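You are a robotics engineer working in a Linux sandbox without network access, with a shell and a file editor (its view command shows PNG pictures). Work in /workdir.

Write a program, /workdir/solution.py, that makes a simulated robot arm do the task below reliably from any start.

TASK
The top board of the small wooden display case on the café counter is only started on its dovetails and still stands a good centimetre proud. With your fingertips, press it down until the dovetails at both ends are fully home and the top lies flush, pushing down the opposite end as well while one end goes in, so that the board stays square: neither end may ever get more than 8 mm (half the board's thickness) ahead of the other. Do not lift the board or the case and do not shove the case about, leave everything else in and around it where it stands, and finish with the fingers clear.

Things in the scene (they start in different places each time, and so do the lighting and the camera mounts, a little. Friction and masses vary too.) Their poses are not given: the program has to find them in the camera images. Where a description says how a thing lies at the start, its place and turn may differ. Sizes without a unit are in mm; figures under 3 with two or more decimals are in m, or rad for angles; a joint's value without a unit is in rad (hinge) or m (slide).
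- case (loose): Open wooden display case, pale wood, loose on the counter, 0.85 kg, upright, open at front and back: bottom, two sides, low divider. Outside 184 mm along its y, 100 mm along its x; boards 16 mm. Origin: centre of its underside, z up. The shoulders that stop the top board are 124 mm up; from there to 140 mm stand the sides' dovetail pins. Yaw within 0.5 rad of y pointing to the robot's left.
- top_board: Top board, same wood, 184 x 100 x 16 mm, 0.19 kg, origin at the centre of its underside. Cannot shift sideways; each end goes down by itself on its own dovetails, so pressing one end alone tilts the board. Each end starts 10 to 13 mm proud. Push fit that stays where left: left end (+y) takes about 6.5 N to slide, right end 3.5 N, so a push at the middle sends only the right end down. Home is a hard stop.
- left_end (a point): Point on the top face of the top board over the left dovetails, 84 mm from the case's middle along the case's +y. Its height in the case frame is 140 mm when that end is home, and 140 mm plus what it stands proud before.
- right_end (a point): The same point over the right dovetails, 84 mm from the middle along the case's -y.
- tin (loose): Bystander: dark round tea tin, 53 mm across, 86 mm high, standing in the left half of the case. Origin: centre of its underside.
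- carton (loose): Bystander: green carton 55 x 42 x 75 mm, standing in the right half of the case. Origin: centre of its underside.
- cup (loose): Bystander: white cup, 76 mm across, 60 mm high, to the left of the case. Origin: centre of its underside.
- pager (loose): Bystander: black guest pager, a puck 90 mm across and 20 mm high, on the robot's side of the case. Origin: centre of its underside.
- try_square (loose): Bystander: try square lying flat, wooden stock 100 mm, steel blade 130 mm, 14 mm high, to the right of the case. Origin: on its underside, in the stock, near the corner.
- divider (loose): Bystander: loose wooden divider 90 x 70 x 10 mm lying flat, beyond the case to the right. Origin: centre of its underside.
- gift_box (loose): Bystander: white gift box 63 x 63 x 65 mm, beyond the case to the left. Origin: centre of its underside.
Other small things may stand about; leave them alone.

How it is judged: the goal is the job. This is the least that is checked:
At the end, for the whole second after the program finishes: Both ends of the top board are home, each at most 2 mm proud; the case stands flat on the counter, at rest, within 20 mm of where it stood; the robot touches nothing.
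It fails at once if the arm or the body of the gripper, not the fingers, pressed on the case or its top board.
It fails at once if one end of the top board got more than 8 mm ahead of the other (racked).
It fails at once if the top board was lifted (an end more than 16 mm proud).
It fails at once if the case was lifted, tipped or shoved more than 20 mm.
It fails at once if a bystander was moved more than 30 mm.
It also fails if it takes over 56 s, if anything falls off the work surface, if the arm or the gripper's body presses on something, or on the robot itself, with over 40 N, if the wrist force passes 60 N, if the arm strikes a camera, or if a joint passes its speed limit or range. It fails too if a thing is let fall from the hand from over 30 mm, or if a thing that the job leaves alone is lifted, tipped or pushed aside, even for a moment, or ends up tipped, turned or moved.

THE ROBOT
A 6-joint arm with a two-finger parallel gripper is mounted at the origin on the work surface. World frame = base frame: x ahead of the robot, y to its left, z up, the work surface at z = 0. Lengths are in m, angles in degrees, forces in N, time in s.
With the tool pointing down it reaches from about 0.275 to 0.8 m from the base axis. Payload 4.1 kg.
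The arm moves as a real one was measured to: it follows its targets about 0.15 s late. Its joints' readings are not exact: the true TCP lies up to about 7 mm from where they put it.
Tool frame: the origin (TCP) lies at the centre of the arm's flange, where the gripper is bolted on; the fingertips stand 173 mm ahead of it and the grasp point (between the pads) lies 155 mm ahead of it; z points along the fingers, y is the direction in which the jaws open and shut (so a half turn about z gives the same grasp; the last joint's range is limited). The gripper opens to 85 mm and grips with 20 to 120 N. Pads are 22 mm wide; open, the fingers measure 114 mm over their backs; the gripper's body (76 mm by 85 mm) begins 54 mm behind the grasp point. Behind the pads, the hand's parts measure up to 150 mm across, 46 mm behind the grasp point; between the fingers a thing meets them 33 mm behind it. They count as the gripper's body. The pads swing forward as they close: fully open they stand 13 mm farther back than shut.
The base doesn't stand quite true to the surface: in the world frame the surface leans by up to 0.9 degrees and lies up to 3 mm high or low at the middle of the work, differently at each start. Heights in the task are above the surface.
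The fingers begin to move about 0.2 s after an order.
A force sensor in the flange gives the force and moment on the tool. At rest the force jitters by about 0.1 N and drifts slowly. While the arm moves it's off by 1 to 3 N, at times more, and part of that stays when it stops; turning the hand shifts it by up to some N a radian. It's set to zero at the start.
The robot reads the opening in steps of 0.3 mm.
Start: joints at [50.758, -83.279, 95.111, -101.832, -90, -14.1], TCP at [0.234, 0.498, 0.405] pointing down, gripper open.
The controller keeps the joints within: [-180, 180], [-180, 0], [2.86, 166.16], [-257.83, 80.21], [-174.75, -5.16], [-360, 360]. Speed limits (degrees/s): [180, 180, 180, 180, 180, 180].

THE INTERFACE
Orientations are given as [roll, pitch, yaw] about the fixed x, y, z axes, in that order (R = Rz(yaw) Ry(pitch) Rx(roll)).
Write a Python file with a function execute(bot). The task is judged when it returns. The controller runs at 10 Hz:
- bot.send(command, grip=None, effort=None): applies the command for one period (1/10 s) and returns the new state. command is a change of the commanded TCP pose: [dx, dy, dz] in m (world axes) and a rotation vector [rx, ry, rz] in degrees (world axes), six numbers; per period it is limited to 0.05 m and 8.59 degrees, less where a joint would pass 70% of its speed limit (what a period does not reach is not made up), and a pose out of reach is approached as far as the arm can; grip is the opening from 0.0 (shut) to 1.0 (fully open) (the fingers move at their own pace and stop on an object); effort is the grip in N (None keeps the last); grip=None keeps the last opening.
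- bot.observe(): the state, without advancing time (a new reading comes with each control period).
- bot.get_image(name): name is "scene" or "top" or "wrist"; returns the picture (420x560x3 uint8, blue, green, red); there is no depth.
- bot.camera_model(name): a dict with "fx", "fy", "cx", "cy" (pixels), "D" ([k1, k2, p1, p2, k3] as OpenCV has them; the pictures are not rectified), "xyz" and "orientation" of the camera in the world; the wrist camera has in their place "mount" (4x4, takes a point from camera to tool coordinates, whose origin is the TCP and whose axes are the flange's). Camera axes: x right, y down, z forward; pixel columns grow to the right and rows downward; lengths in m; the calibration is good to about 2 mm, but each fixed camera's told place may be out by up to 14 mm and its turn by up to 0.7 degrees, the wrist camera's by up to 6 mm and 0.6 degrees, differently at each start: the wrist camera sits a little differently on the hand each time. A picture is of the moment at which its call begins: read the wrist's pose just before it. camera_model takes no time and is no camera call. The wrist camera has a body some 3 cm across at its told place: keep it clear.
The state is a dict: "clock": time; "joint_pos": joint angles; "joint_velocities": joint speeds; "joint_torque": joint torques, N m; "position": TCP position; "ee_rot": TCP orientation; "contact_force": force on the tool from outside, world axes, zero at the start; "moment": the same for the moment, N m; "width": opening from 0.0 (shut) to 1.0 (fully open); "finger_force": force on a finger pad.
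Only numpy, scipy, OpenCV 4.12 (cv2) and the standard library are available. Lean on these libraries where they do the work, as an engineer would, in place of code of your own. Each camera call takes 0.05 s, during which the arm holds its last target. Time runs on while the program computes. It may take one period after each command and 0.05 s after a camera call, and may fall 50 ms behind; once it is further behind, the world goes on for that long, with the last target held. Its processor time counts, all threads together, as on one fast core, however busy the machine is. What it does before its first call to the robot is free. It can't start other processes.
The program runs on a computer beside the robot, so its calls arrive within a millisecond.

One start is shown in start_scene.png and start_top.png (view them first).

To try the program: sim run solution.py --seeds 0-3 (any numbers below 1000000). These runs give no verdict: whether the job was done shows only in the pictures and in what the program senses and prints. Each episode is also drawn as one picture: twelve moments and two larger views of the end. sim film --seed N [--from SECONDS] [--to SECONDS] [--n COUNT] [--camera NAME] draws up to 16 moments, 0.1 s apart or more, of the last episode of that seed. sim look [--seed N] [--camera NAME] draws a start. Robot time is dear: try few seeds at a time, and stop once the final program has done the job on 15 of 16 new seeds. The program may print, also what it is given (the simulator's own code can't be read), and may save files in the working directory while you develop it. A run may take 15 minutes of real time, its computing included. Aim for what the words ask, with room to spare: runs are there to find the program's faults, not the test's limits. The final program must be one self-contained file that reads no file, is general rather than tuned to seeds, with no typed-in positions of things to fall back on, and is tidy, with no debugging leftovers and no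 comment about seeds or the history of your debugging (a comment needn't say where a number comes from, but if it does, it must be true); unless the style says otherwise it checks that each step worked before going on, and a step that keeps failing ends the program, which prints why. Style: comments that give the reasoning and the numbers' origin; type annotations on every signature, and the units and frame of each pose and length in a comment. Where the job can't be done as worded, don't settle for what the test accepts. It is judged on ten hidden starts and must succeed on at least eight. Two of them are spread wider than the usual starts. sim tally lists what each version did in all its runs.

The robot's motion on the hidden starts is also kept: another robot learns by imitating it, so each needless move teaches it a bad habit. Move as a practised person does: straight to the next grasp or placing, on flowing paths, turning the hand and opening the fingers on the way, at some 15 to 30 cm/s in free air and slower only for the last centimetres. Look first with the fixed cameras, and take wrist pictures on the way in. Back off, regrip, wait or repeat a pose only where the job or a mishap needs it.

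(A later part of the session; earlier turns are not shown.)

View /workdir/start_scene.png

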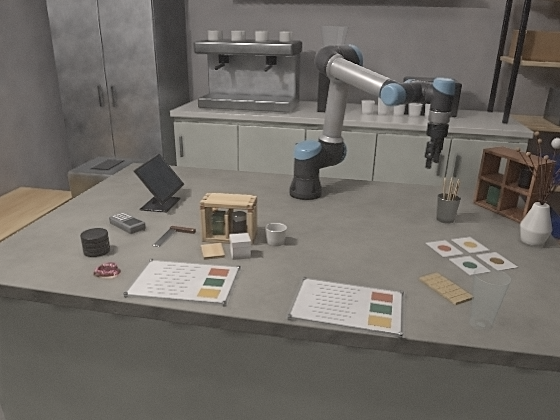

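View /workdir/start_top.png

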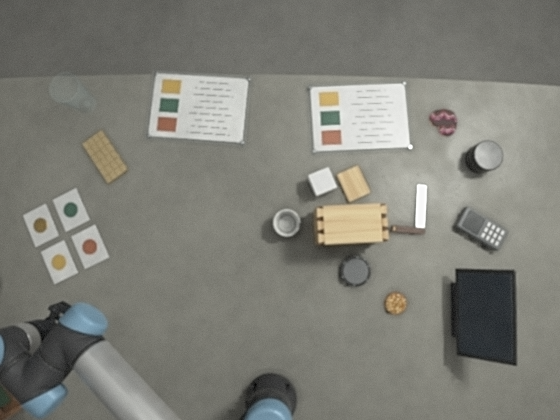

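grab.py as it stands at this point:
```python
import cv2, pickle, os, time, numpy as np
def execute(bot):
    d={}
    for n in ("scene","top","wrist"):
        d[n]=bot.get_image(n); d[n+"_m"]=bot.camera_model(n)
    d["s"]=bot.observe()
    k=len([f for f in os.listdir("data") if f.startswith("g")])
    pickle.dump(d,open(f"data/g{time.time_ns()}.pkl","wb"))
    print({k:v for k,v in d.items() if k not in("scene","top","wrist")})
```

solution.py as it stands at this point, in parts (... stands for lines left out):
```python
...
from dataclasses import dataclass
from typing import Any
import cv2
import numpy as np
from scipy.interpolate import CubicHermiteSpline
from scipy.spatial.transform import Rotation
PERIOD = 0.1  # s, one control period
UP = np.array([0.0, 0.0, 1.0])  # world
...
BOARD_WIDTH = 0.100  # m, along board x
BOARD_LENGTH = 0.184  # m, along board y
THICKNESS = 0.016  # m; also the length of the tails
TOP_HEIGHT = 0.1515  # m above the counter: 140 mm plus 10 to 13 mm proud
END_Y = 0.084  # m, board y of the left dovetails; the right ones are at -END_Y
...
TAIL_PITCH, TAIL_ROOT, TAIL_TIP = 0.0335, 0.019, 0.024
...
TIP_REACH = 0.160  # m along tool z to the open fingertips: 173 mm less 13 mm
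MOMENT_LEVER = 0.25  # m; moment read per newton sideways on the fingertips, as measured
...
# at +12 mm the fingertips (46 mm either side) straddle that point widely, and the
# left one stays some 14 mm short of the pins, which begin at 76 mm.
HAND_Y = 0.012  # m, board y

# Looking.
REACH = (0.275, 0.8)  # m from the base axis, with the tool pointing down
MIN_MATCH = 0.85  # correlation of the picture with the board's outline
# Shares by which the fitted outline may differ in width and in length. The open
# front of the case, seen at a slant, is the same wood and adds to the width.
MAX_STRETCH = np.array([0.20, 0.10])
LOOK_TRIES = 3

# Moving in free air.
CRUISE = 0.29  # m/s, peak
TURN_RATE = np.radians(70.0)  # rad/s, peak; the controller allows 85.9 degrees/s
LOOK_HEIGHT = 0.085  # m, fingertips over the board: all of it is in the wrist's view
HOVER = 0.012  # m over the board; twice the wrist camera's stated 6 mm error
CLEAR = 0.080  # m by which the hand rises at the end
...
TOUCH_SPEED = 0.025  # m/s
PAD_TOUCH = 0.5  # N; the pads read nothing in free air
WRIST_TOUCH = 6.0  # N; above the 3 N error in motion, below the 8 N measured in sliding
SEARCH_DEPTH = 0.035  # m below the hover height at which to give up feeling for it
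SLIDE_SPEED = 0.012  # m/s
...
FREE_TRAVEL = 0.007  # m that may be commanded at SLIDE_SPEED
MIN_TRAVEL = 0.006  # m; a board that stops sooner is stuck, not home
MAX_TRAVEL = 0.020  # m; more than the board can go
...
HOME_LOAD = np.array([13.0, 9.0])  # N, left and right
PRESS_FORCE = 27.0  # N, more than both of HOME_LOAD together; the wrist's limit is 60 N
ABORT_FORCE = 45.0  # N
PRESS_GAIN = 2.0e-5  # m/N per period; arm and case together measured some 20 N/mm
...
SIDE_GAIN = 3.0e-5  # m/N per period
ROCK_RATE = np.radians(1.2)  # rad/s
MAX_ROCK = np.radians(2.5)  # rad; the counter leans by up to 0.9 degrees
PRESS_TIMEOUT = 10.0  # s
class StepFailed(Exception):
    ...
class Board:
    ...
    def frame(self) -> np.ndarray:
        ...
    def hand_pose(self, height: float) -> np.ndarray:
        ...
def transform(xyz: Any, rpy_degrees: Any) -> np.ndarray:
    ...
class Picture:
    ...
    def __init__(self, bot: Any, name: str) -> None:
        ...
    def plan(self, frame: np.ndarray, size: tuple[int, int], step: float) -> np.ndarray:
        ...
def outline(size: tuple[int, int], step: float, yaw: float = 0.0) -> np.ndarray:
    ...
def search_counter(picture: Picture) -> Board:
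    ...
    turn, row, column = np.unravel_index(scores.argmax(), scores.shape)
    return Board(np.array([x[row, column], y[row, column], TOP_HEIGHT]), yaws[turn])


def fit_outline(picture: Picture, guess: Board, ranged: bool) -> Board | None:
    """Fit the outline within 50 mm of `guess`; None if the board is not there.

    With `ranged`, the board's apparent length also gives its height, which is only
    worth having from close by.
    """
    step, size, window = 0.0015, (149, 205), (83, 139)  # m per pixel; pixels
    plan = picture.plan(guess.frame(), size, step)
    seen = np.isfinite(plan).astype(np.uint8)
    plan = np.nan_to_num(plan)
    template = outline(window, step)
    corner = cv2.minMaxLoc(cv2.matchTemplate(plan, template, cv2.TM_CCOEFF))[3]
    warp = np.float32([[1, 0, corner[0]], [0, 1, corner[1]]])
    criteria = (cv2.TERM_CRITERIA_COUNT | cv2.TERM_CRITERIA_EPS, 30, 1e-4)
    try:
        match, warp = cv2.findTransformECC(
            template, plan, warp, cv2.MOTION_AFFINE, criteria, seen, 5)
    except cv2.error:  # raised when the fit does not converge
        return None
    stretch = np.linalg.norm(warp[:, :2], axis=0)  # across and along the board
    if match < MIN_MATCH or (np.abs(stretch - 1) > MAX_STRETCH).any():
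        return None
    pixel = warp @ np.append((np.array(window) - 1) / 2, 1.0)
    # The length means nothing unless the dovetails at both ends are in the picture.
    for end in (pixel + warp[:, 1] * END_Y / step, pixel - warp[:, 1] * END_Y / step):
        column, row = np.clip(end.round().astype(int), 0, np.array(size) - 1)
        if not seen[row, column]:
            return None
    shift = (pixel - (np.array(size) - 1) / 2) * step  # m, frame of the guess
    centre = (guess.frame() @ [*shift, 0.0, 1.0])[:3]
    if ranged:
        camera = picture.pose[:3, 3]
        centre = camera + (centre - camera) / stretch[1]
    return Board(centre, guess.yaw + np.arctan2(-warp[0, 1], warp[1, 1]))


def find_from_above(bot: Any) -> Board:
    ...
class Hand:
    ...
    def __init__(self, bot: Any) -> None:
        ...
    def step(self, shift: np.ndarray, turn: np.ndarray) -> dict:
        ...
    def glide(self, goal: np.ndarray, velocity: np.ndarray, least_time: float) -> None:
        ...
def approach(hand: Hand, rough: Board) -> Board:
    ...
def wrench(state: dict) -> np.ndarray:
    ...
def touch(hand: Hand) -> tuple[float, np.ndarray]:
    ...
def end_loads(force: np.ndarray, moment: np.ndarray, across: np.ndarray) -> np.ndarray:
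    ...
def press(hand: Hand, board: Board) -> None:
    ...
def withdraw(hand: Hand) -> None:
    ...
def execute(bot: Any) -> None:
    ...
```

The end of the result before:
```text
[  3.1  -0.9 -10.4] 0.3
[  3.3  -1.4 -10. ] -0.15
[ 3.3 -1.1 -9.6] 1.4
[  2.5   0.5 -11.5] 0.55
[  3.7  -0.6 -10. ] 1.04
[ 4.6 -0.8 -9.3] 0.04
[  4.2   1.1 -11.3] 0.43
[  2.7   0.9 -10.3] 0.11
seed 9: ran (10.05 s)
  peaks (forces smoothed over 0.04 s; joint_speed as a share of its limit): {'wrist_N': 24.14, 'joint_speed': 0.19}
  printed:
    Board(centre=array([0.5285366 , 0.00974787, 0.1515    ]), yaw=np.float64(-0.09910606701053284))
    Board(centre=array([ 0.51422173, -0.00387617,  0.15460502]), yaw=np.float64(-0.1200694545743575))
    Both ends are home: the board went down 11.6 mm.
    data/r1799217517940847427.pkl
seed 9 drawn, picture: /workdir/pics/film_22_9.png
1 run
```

```bash
cd /workdir; sim run solution.py --seeds 100-115 | grep -v -e drawn -e 'printed:' | sed 's/(forces.*limit)//'; sim tally | tail -4; python3 - <<'E'
import cv2,glob,numpy as np
I=[cv2.imread(glob.glob(f'pics/film_*_{s}.png')[0])[675:,:600] for s in range(100,116)]
I=[cv2.resize(i,(500,375),interpolation=cv2.INTER_AREA) for i in I]
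cv2.imwrite('w.png',np.vstack([np.hstack(I[i:i+4]) for i in range(0,16,4)]))
E
```

View /workdir/w.png

```text
seed 100: ran (8.8 s)
  peaks : {'wrist_N': 23.19, 'joint_speed': 0.2}
    Both ends are home: the board went down 12.8 mm.
seed 101: ran (8.9 s)
  peaks : {'wrist_N': 23.03, 'joint_speed': 0.18}
    Both ends are home: the board went down 10.8 mm.
seed 102: ran (8.1 s)
  peaks : {'wrist_N': 22.56, 'joint_speed': 0.19}
    Both ends are home: the board went down 12.2 mm.
seed 103: ran (9.2 s)
  peaks : {'wrist_N': 23.35, 'joint_speed': 0.24}
    Both ends are home: the board went down 11.3 mm.
seed 104: ran (1.45 s)
  peaks : {'wrist_N': 0.02, 'joint_speed': 0.0}
    Stopped: the top camera does not show the top board.
seed 105: ran (8.2 s)
  peaks : {'wrist_N': 23.07, 'joint_speed': 0.18}
    Both ends are home: the board went down 11.6 mm.
seed 106: ran (8.9 s)
  peaks : {'wrist_N': 23.33, 'joint_speed': 0.21}
    Both ends are home: the board went down 9.6 mm.
seed 107: ran (8.22 s, 0.12 s of it while the program computed)
  peaks : {'wrist_N': 23.12, 'joint_speed': 0.19}
    Both ends are home: the board went down 11.8 mm.
seed 108: ran (8.5 s)
  peaks : {'wrist_N': 23.84, 'joint_speed': 0.23}
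    Both ends are home: the board went down 11.2 mm.
seed 109: ran (8.2 s)
  peaks : {'wrist_N': 25.16, 'joint_speed': 0.19}
    Both ends are home: the board went down 12.3 mm.
seed 110: ran (8.1 s)
  peaks : {'wrist_N': 22.91, 'joint_speed': 0.18}
    Both ends are home: the board went down 12.0 mm.
seed 111: ran (9.5 s)
  peaks : {'wrist_N': 24.9, 'joint_speed': 0.26}
    Both ends are home: the board went down 11.2 mm.
seed 112: ran (8.1 s)
  peaks : {'wrist_N': 24.39, 'joint_speed': 0.19}
    Both ends are home: the board went down 9.8 mm.
seed 113: ran (10.0 s)
  peaks : {'wrist_N': 23.83, 'joint_speed': 0.22}
    Both ends are home: the board went down 12.8 mm.
seed 114: ran (9.4 s)
  peaks : {'wrist_N': 24.49, 'joint_speed': 0.23}
    Both ends are home: the board went down 12.1 mm.
seed 115: ran (7.8 s)
  peaks : {'wrist_N': 23.63, 'joint_speed': 0.17}
    Both ends are home: the board went down 11.8 mm.
16 run
version 3, dev.py: 2 runs, on seeds 1-2; peak wrist force 22 N, highest fall 0 mm, largest shift of a thing to be left alone 0 mm
version 4, dev.py: 6 runs, on seeds 3-8; peak wrist force 24 N, highest fall 0 mm, largest shift of a thing to be left alone 0 mm
version 5, dev.py: 1 runs, on seeds 9; peak wrist force 24 N, highest fall 0 mm, largest shift of a thing to be left alone 0 mm
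version 6, solution.py as it stands: 16 runs, on seeds 100-115; peak wrist force 25 N, highest fall 0 mm, largest shift of a thing to be left alone 0 mm
Traceback (most recent call last):
  File "<stdin>", line 2, in <module>
IndexError: list index out of range
```

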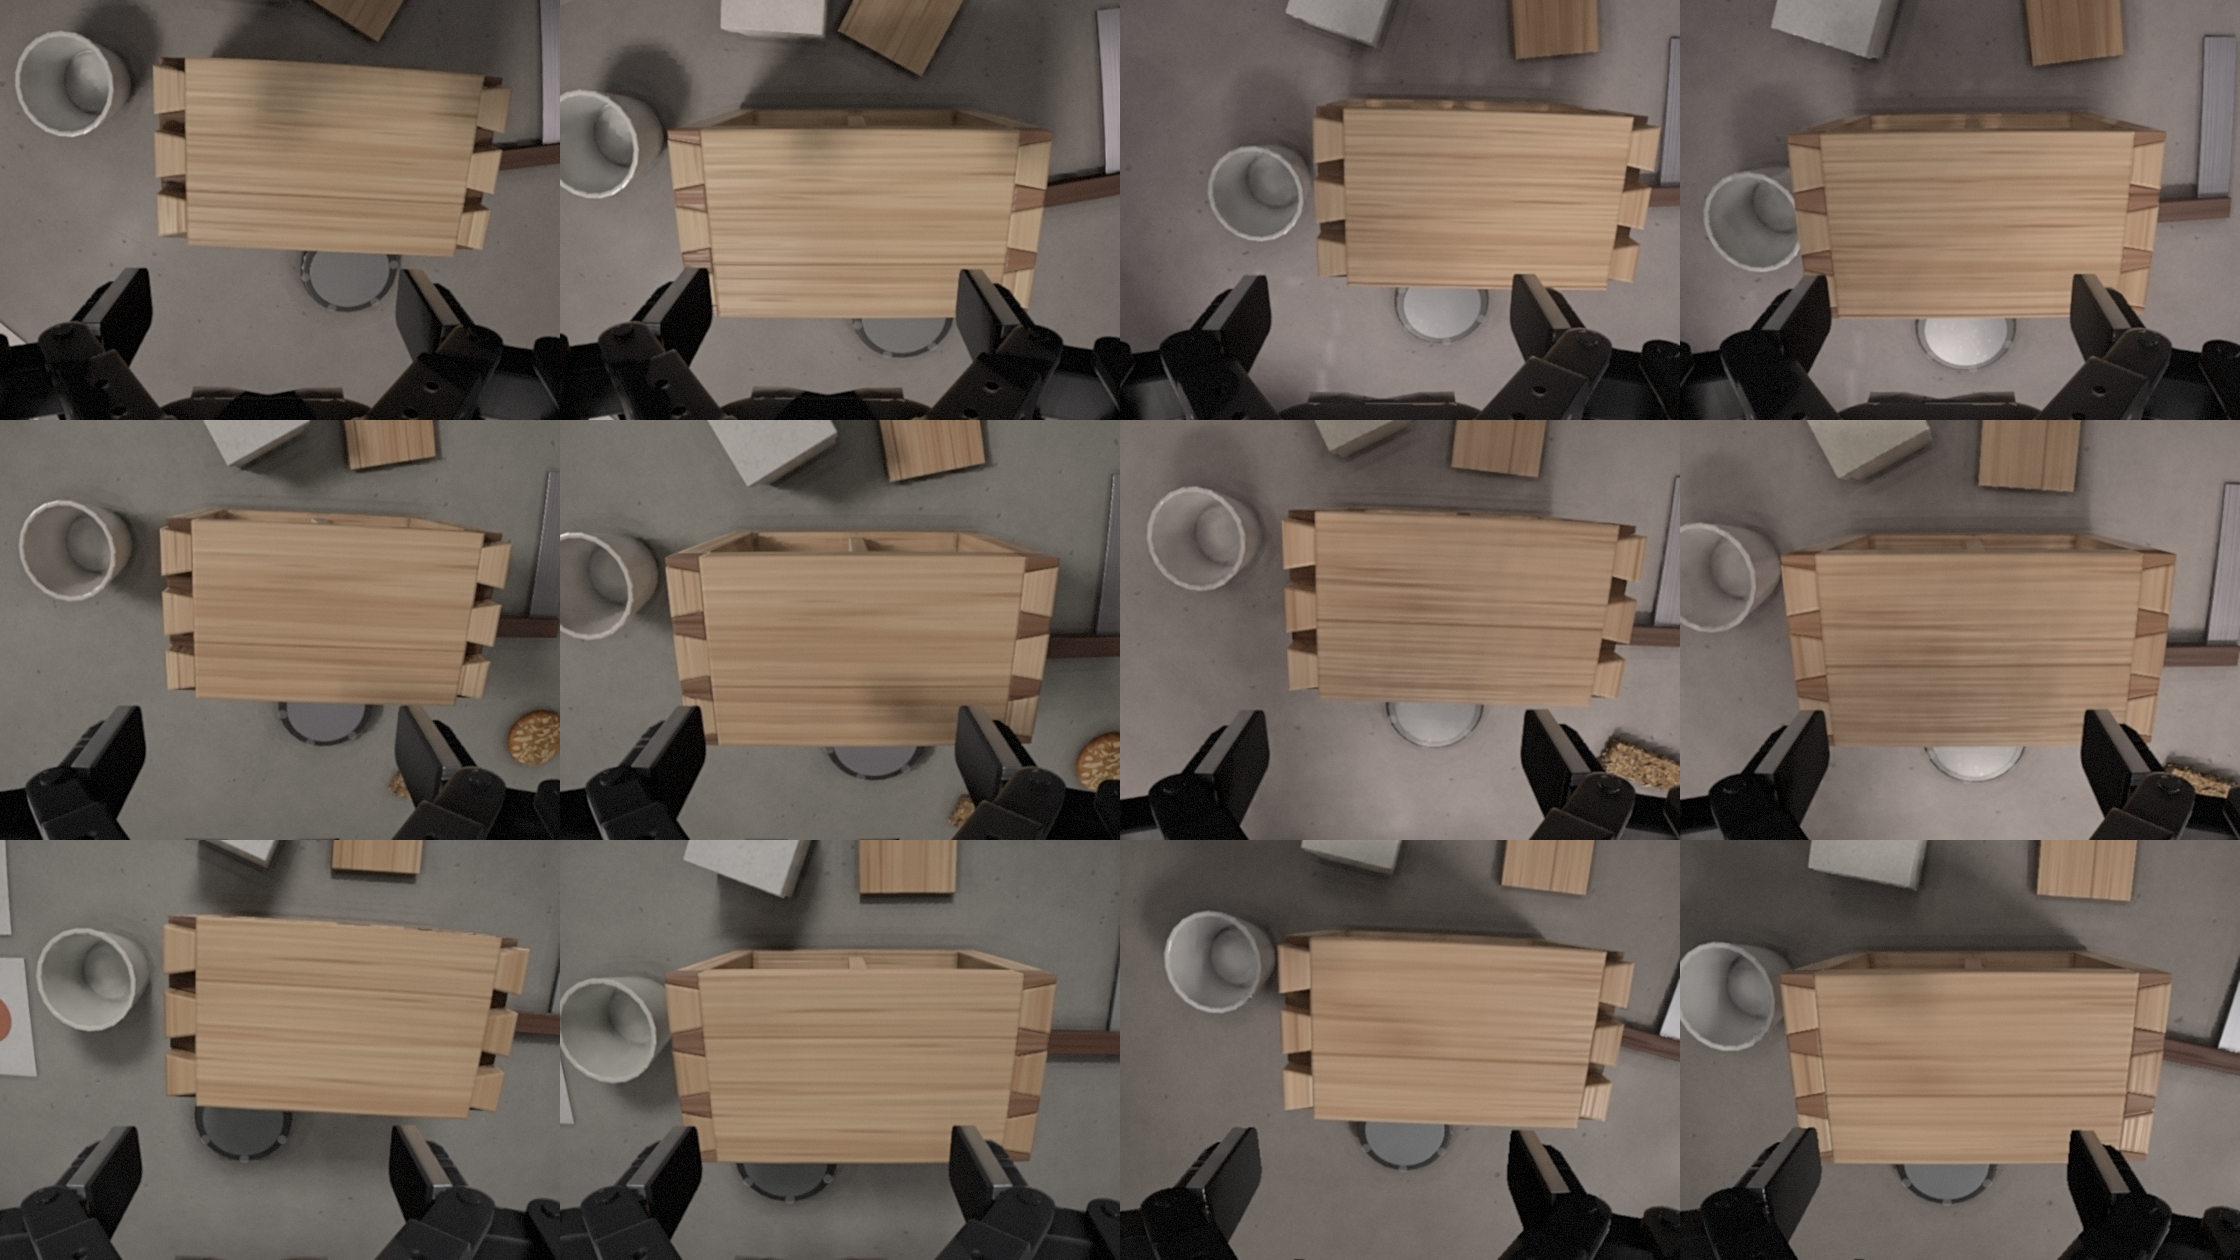

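```bash
cd /workdir; ls pics; sim run grab.py --seeds 104 >/dev/null; python3 off.py | sed -n 25,26p; python3 - <<'E'
import cv2,glob,pickle,numpy as np,solution as S
d=pickle.load(open(sorted(glob.glob('data/g*'))[-1],'rb')); i=d['top']; b,g,r=cv2.split(i.astype(np.float32)); w=np.clip(np.minimum(r-b,3*(g-b))*3,0,255).astype(np.uint8)
cv2.imwrite('t.png',cv2.resize(np.hstack([i,cv2.cvtColor(w,8)]),None,fx=1.8,fy=1.8))
I=[cv2.imread(f)[675:,:600] for s in range(100,116) for f in glob.glob(f'pics/film_*_{s}.png')]
I=[cv2.resize(i,(500,375),interpolation=cv2.INTER_AREA) for i in I]; I+=[I[0]*0]*(-len(I)%4)
cv2.imwrite('w.png',np.vstack([np.hstack(I[i:i+4]) for i in range(0,len(I),4)]))
E
```

View /workdir/t.png

View /workdir/w.png

```text
film_13_1.png
film_15_1.png
film_15_2.png
film_21_3.png
film_21_4.png
film_21_5.png
film_21_6.png
film_21_7.png
film_21_8.png
film_22_9.png
film_38_100.png
film_38_101.png
film_38_102.png
film_38_103.png
film_38_105.png
film_38_106.png
film_38_107.png
film_38_108.png
film_38_109.png
film_38_110.png
film_38_111.png
film_38_112.png
film_38_113.png
film_38_114.png
film_38_115.png
  ecc 0.940 [0.999 1.123] [0.428 0.27  0.152] 0.0 None 0.047
     runner-up 0.56 [0.66 0.46 0.15]  ecc 0.910 [0.663 0.765] None
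```

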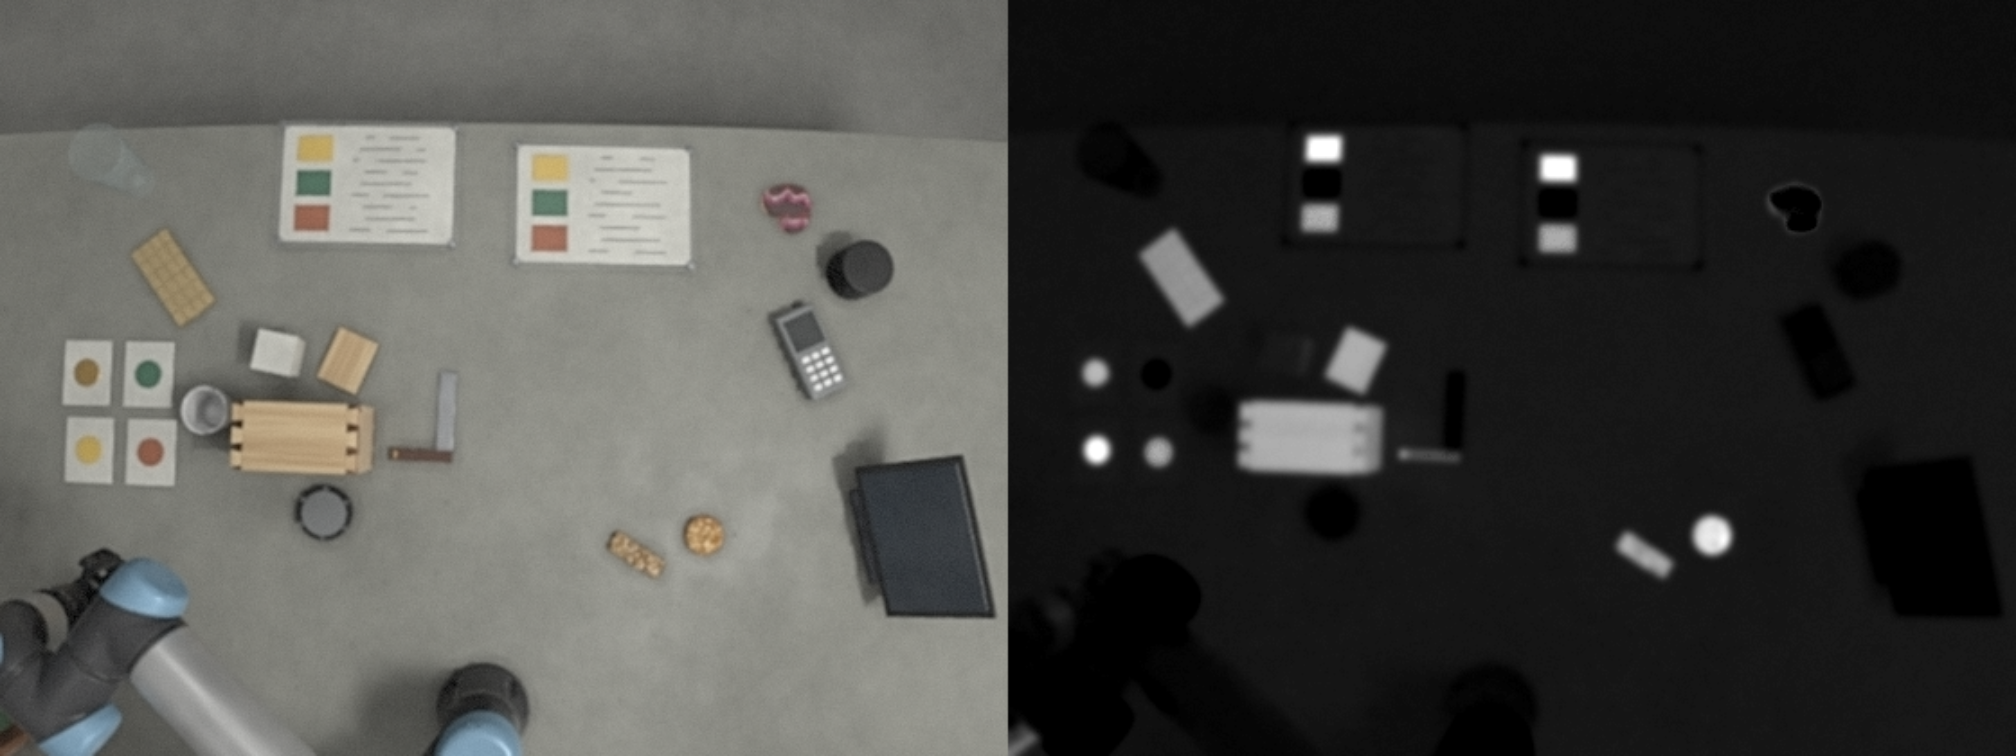

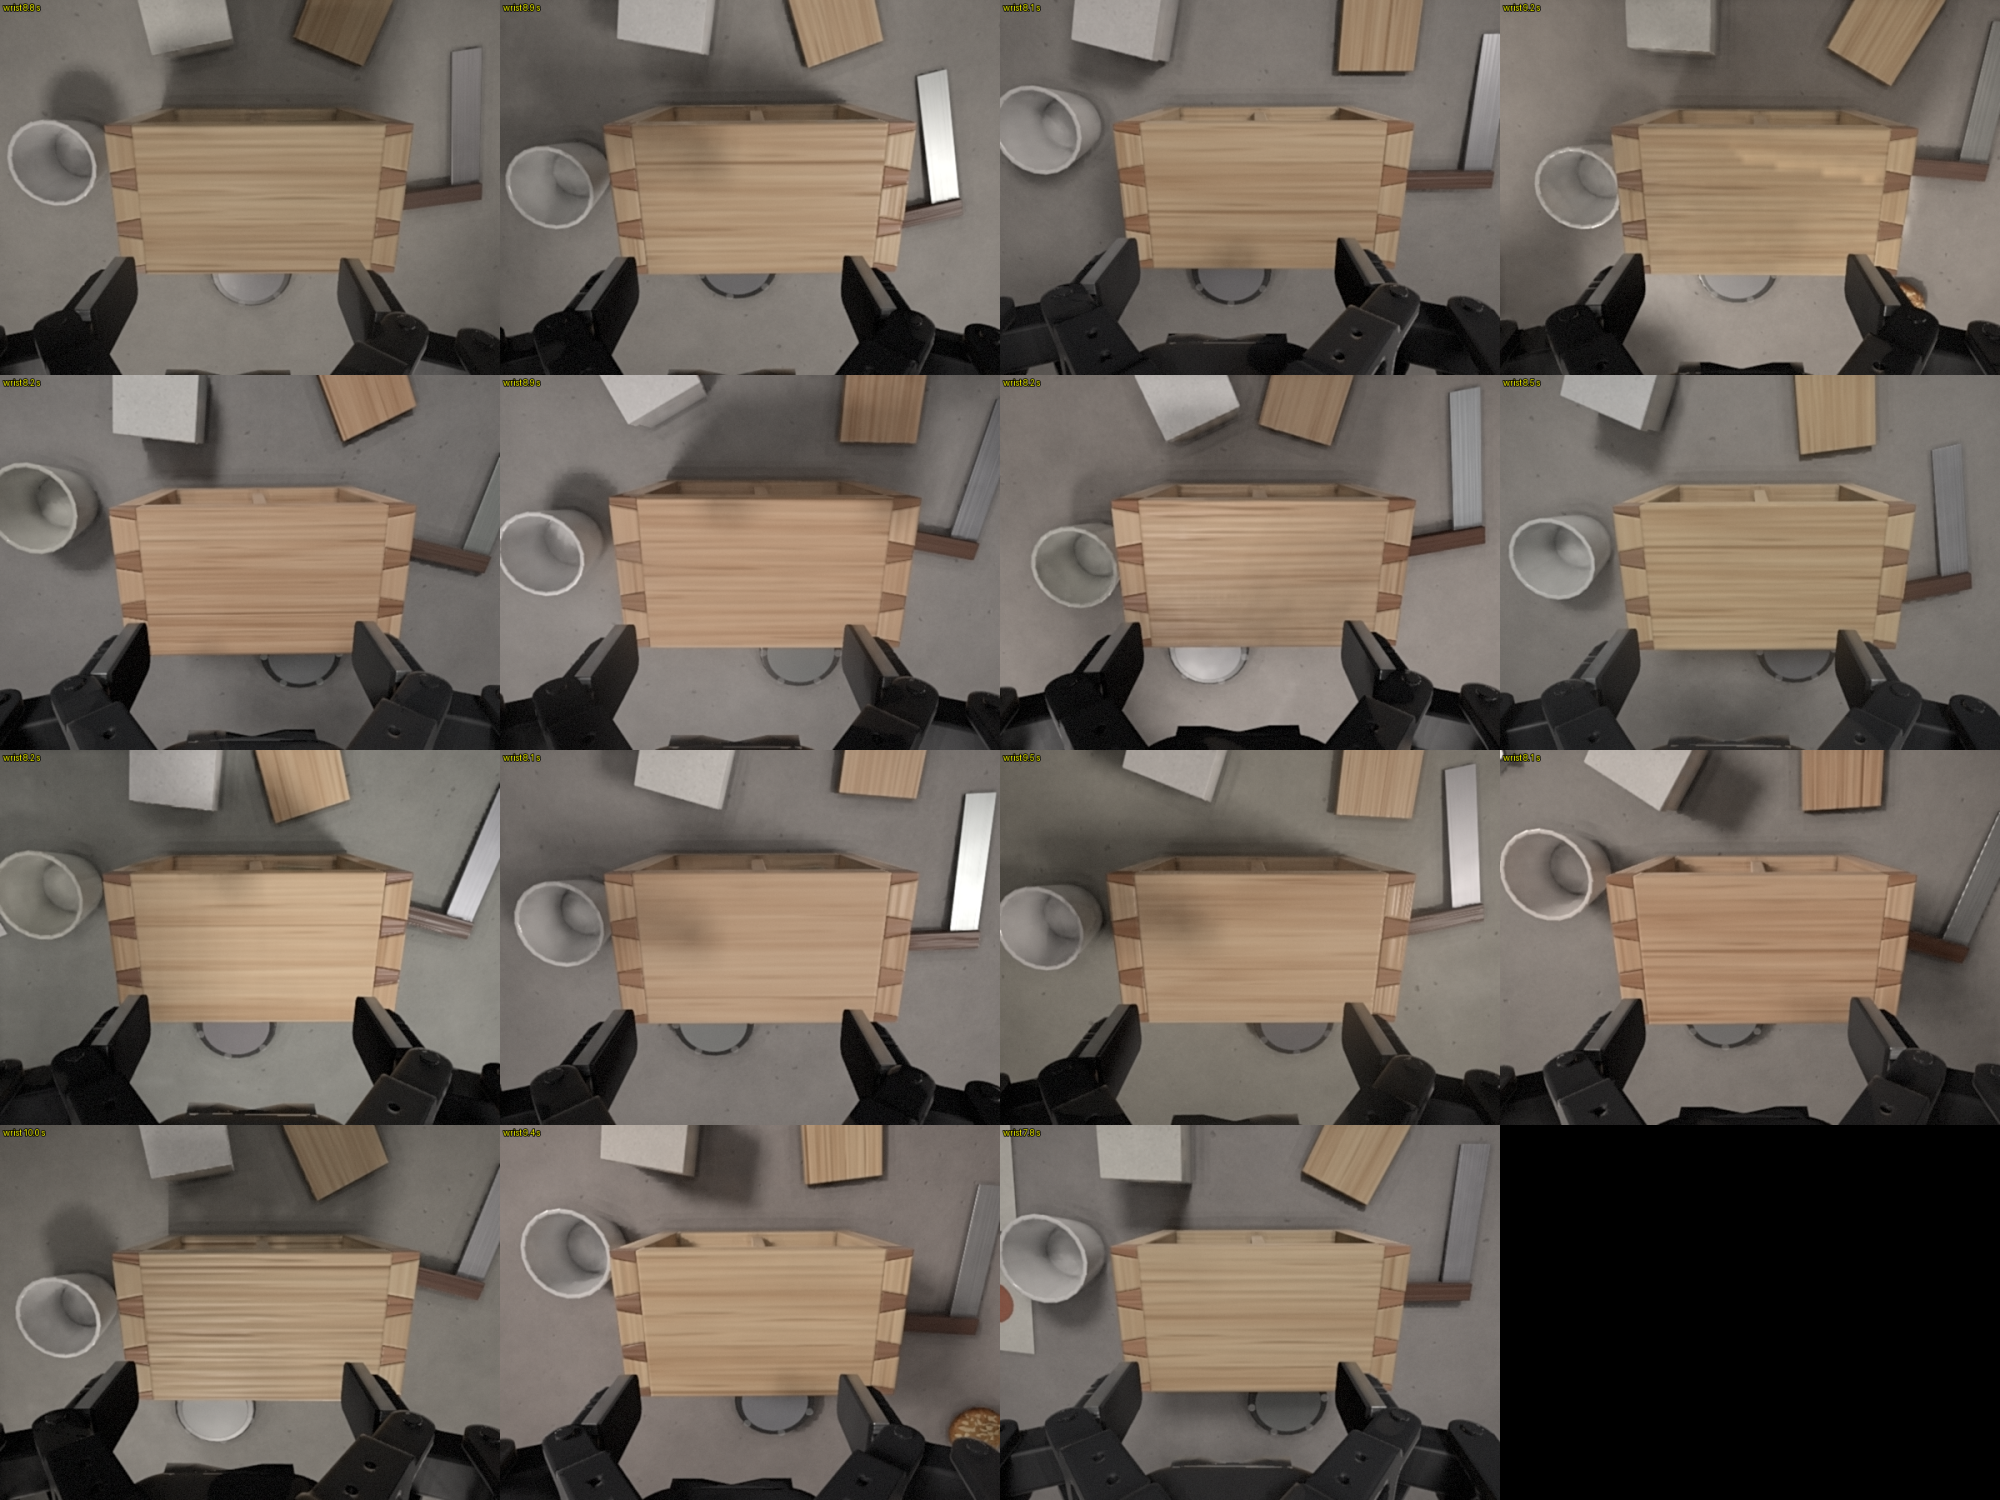

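```bash
cd /workdir; python3 - <<'E'
s=open('solution.py').read()
a=s.index("# Shares by which"); b=s.index("LOOK_TRIES =")
s=s[:a]+'''# The fitted outline's width and length as multiples of the board's. Walls seen at
# a slant are the same wood and make it larger; nothing makes it much smaller.
MIN_STRETCH, MAX_STRETCH = 0.85, 1.5
MAX_RANGE_CHANGE = 0.10  # share of the distance, about 25 mm from the wrist camera
'''+s[b:]
s=s.replace("(np.abs(stretch - 1) > MAX_STRETCH).any():","stretch.min() < MIN_STRETCH or stretch.max() > MAX_STRETCH:")
a=s.index("    centre = (guess.frame() @ [*shift"); b=s.index("    return Board(centre, guess.yaw +")
s=s[:a]+'''    camera = (np.linalg.inv(guess.frame()) @ picture.pose)[:3, 3]  # m, the same frame
    if ranged:
        if abs(stretch[1] - 1) > MAX_RANGE_CHANGE:
            return None
        local = camera + (np.append(shift, 0.0) - camera) / stretch[1]
    else:
        # Only walls that face the camera show, so the far edges are the board's own.
        walls = np.maximum(stretch - 1, 0) * [BOARD_WIDTH, BOARD_LENGTH]  # m
        local = np.append(shift - np.sign(camera[:2]) * walls / 2, 0.0)
    centre = (guess.frame() @ np.append(local, 1.0))[:3]
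'''+s[b:]
s=s.replace('''which is only
    worth having from close by.''','''which is only
    worth having from close by and straight above, where no end wall shows.''')
open('solution.py','w').write(s)
E
python3 off.py | cut -c1-170 | grep -v runner; python3 off.py | grep runner | grep -c None; sim run solution.py --seeds 104
```

```text
  ecc 0.952 [1.001 1.   ] [0.47  0.096 0.152] -0.42 Board(centre=array([0.46730086, 0.09284849, 0.1515    ]), yaw=np.float64(-0.41502817788540136)) 0.077
  ecc 0.945 [1.076 1.016] [ 0.56  -0.09   0.152] -0.56 Board(centre=array([ 0.56268622, -0.09151188,  0.1515    ]), yaw=np.float64(-0.4895718960514507)) 0.083
  ecc 0.935 [1.09  1.012] [ 0.494 -0.15   0.152] -0.84 Board(centre=array([ 0.496147  , -0.15592276,  0.1515    ]), yaw=np.float64(-0.8158997567073765)) 0.075
  ecc 0.947 [0.992 1.017] [0.512 0.18  0.152] -0.42 Board(centre=array([0.51199074, 0.18196923, 0.1515    ]), yaw=np.float64(-0.4660584921800227)) 0.078
  ecc 0.946 [1.023 1.019] [ 0.506 -0.186  0.152] -0.28 Board(centre=array([ 0.50895028, -0.18431174,  0.1515    ]), yaw=np.float64(-0.28811512265606926)) 0.067
  ecc 0.953 [0.995 0.996] [ 0.458 -0.054  0.152] 0.28 Board(centre=array([ 0.45727137, -0.05475972,  0.1515    ]), yaw=np.float64(0.22640836082651422)) 0.082
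  ecc 0.952 [1.007 1.008] [ 0.482 -0.084  0.152] -0.28 Board(centre=array([ 0.48512356, -0.08109679,  0.1515    ]), yaw=np.float64(-0.22534737952306078)) 0.066
  ecc 0.949 [1.003 1.025] [0.458 0.252 0.152] 0.0 Board(centre=array([0.45983293, 0.25104036, 0.1515    ]), yaw=np.float64(0.02640625461935997)) 0.068
  ecc 0.951 [1.006 1.018] [0.512 0.108 0.152] 0.0 Board(centre=array([0.51022907, 0.10452052, 0.1515    ]), yaw=np.float64(-0.06289476156234741)) 0.072
  ecc 0.950 [1.021 1.008] [0.53  0.012 0.152] -0.14 Board(centre=array([0.52965605, 0.01029847, 0.1515    ]), yaw=np.float64(-0.09910606701053284)) 0.069
  ecc 0.943 [1.025 1.013] [ 0.464 -0.09   0.152] -0.42 Board(centre=array([ 0.46323002, -0.09115402,  0.1515    ]), yaw=np.float64(-0.45622863199940633)) 0.076
  ecc 0.938 [1.007 1.026] [0.458 0.102 0.152] 0.42 Board(centre=array([0.45849405, 0.10358428, 0.1515    ]), yaw=np.float64(0.3592634047233195)) 0.077
  ecc 0.940 [0.999 1.123] [0.428 0.27  0.152] 0.0 Board(centre=array([0.43162051, 0.27609427, 0.1515    ]), yaw=np.float64(-0.020463503897190094)) 0.076
  ecc 0.942 [1.016 1.709] None 0.122
  ecc 0.943 [1.007 1.68 ] None 0.124
  ecc 0.982 [1.007 1.018] Board(centre=array([0.47250776, 0.07700695, 0.15535158]), yaw=np.float64(-0.4358746066631082)) 0.045
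  ecc 0.982 [1.007 1.018] Board(centre=array([0.4725011 , 0.07700278, 0.15539076]), yaw=np.float64(-0.43568290218126804)) 0.044
  ecc 0.983 [1.009 1.013] Board(centre=array([0.47398845, 0.07752076, 0.15426713]), yaw=np.float64(-0.4388543657900098)) 0.042
  ecc 0.983 [1.009 1.013] Board(centre=array([0.47398782, 0.07752084, 0.15428044]), yaw=np.float64(-0.43897703483116657)) 0.044
  ecc 0.979 [1.022 1.012] Board(centre=array([0.47511484, 0.07741541, 0.15422558]), yaw=np.float64(-0.44029317721140415)) 0.041
  ecc 0.979 [1.022 1.012] Board(centre=array([0.47511431, 0.07740947, 0.15422859]), yaw=np.float64(-0.44031255140316516)) 0.045
  ecc 0.972 [1.021 1.013] Board(centre=array([0.47514448, 0.07735226, 0.15405355]), yaw=np.float64(-0.43929220660936863)) 0.041
  ecc 0.972 [1.021 1.013] Board(centre=array([0.47514479, 0.07734757, 0.15404796]), yaw=np.float64(-0.4393184055329564)) 0.046
  ecc 0.931 [1.028 1.016] Board(centre=array([0.47525451, 0.07677618, 0.15413741]), yaw=np.float64(-0.43985604419720203)) 0.051
  ecc 0.931 [1.028 1.016] Board(centre=array([0.47526525, 0.07682699, 0.15410273]), yaw=np.float64(-0.4398181606770757)) 0.054
13
seed 104: ran (7.5 s)
  peaks (forces smoothed over 0.04 s; joint_speed as a share of its limit): {'wrist_N': 22.65, 'joint_speed': 0.21}
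  printed:
    Both ends are home: the board went down 11.8 mm.
seed 104 drawn, picture: /workdir/pics/film_40_104.png
1 run
```

```bash
cd /workdir; sim run solution.py --seeds 200-215 | grep -v -e drawn -e 'printed:' | sed 's/(forces.*limit)//'; sim tally | tail -2; python3 - <<'E'
import cv2,glob,numpy as np
I=[cv2.imread(f)[675:,:600] for s in range(200,216) for f in glob.glob(f'pics/film_*_{s}.png')]
I=[cv2.resize(i,(500,375),interpolation=cv2.INTER_AREA) for i in I]; I+=[I[0]*0]*(-len(I)%4)
cv2.imwrite('f.png',np.vstack([np.hstack(I[i:i+4]) for i in range(0,len(I),4)]))
E
sed -n 18,80p solution.py
```

View /workdir/f.png

```text
seed 200: ran (8.7 s)
  peaks : {'wrist_N': 23.36, 'joint_speed': 0.19}
    Both ends are home: the board went down 11.1 mm.
seed 201: ran (8.4 s)
  peaks : {'wrist_N': 23.21, 'joint_speed': 0.22}
    Both ends are home: the board went down 9.6 mm.
seed 202: ran (7.9 s)
  peaks : {'wrist_N': 23.45, 'joint_speed': 0.19}
    Both ends are home: the board went down 9.8 mm.
seed 203: ran (9.6 s)
  peaks : {'wrist_N': 23.38, 'joint_speed': 0.19}
    Both ends are home: the board went down 12.4 mm.
seed 204: ran (7.7 s)
  peaks : {'wrist_N': 23.47, 'joint_speed': 0.19}
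    Both ends are home: the board went down 9.3 mm.
seed 205: ran (8.8 s)
  peaks : {'wrist_N': 23.43, 'joint_speed': 0.19}
    Both ends are home: the board went down 10.7 mm.
seed 206: ran (8.5 s)
  peaks : {'wrist_N': 23.74, 'joint_speed': 0.19}
    Both ends are home: the board went down 10.9 mm.
seed 207: ran (8.8 s)
  peaks : {'wrist_N': 23.02, 'joint_speed': 0.22}
    Both ends are home: the board went down 12.0 mm.
seed 208: ran (8.8 s)
  peaks : {'wrist_N': 22.53, 'joint_speed': 0.18}
    Both ends are home: the board went down 9.3 mm.
seed 209: ran (9.6 s)
  peaks : {'wrist_N': 23.01, 'joint_speed': 0.21}
    Both ends are home: the board went down 11.8 mm.
seed 210: ran (8.0 s)
  peaks : {'wrist_N': 24.17, 'joint_speed': 0.18}
    Both ends are home: the board went down 12.5 mm.
seed 211: ran (9.0 s)
  peaks : {'wrist_N': 23.05, 'joint_speed': 0.2}
    Both ends are home: the board went down 10.9 mm.
seed 212: ran (8.8 s)
  peaks : {'wrist_N': 24.39, 'joint_speed': 0.19}
    Both ends are home: the board went down 10.2 mm.
seed 213: ran (8.5 s)
  peaks : {'wrist_N': 23.36, 'joint_speed': 0.22}
    Both ends are home: the board went down 11.3 mm.
seed 214: ran (8.5 s)
  peaks : {'wrist_N': 24.16, 'joint_speed': 0.2}
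    Both ends are home: the board went down 11.7 mm.
seed 215: ran (9.4 s)
  peaks : {'wrist_N': 22.81, 'joint_speed': 0.18}
    Both ends are home: the board went down 12.7 mm.
16 run
version 6, solution.py: 16 runs, on seeds 100-115; peak wrist force 25 N, highest fall 0 mm, largest shift of a thing to be left alone 0 mm
version 7, solution.py as it stands: 17 runs, on seeds 104,200-215; peak wrist force 24 N, highest fall 0 mm, largest shift of a thing to be left alone 0 mm
from scipy.spatial.transform import Rotation

PERIOD = 0.1  # s, one control period
UP = np.array([0.0, 0.0, 1.0])  # world

# The board, from the task's description.
BOARD_WIDTH = 0.100  # m, along board x
BOARD_LENGTH = 0.184  # m, along board y
THICKNESS = 0.016  # m; also the length of the tails
TOP_HEIGHT = 0.1515  # m above the counter: 140 mm plus 10 to 13 mm proud
END_Y = 0.084  # m, board y of the left dovetails; the right ones are at -END_Y
# Its three tails at each end, measured in a rectified wrist picture (m, board x).
TAIL_PITCH, TAIL_ROOT, TAIL_TIP = 0.0335, 0.019, 0.024

# The hand.
TIP_REACH = 0.160  # m along tool z to the open fingertips: 173 mm less 13 mm
MOMENT_LEVER = 0.25  # m; moment read per newton sideways on the fingertips, as measured
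# The ends take 6.5 N and 3.5 N, which balance at board y = +25 mm. With the hand
# at +12 mm the fingertips (46 mm either side) straddle that point widely, and the
# left one stays some 14 mm short of the pins, which begin at 76 mm.
HAND_Y = 0.012  # m, board y

# Looking.
REACH = (0.275, 0.8)  # m from the base axis, with the tool pointing down
MIN_MATCH = 0.85  # correlation of the picture with the board's outline
# The fitted outline's width and length as multiples of the board's. Walls seen at
# a slant are the same wood and make it larger; nothing makes it much smaller.
MIN_STRETCH, MAX_STRETCH = 0.85, 1.5
MAX_RANGE_CHANGE = 0.10  # share of the distance, about 25 mm from the wrist camera
LOOK_TRIES = 3

# Moving in free air.
CRUISE = 0.29  # m/s, peak
TURN_RATE = np.radians(70.0)  # rad/s, peak; the controller allows 85.9 degrees/s
LOOK_HEIGHT = 0.085  # m, fingertips over the board: all of it is in the wrist's view
HOVER = 0.012  # m over the board; twice the wrist camera's stated 6 mm error
CLEAR = 0.080  # m by which the hand rises at the end

# Pressing. The stop is at least 9 mm below the first touch. At TOUCH_SPEED the arm
# runs on for at most 6.3 mm (one period plus its 0.15 s lag) once it has touched.
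TOUCH_SPEED = 0.025  # m/s
PAD_TOUCH = 0.5  # N; the pads read nothing in free air
WRIST_TOUCH = 6.0  # N; above the 3 N error in motion, below the 8 N measured in sliding
SEARCH_DEPTH = 0.035  # m below the hover height at which to give up feeling for it
SLIDE_SPEED = 0.012  # m/s
# Travel counts from where the touch was read, which is up to 2.5 mm late.
FREE_TRAVEL = 0.007  # m that may be commanded at SLIDE_SPEED
MIN_TRAVEL = 0.006  # m; a board that stops sooner is stuck, not home
MAX_TRAVEL = 0.020  # m; more than the board can go
# An end that bears twice its sliding force or more must be on its hard stop.
HOME_LOAD = np.array([13.0, 9.0])  # N, left and right
PRESS_FORCE = 27.0  # N, more than both of HOME_LOAD together; the wrist's limit is 60 N
ABORT_FORCE = 45.0  # N
PRESS_GAIN = 2.0e-5  # m/N per period; arm and case together measured some 20 N/mm
# Flexing under load, the arm drags its fingertips sideways with about half the
# pressing force, nearly enough to tip the case. The hand yields to cancel that.
SIDE_GAIN = 3.0e-5  # m/N per period
ROCK_RATE = np.radians(1.2)  # rad/s
MAX_ROCK = np.radians(2.5)  # rad; the counter leans by up to 0.9 degrees
PRESS_TIMEOUT = 10.0  # s


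class StepFailed(Exception):
```

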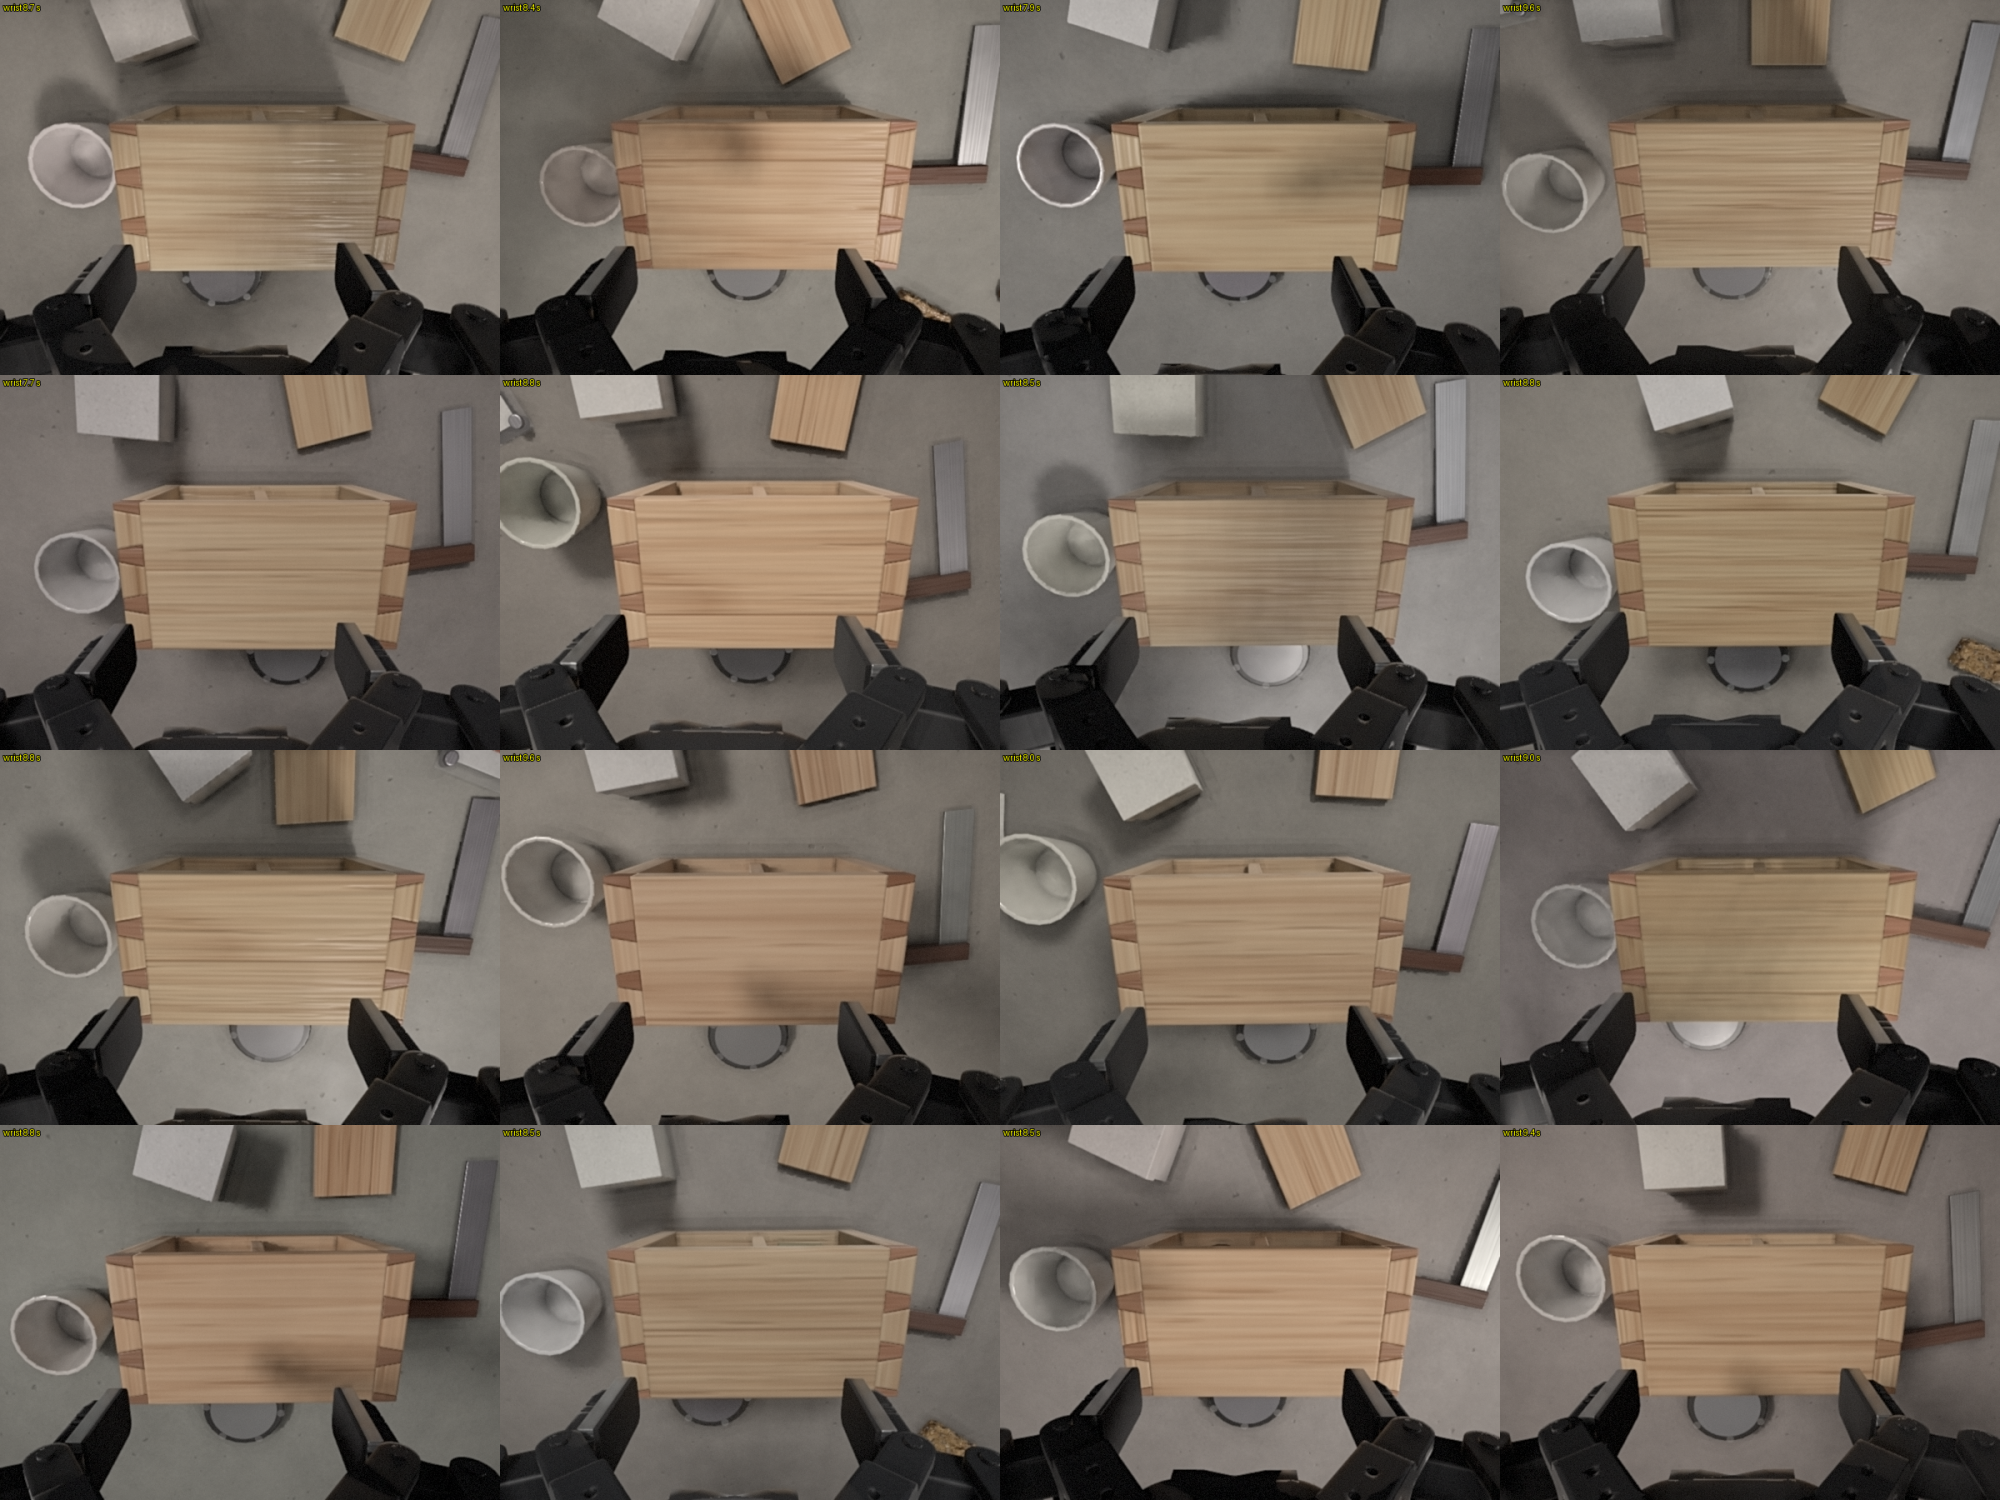

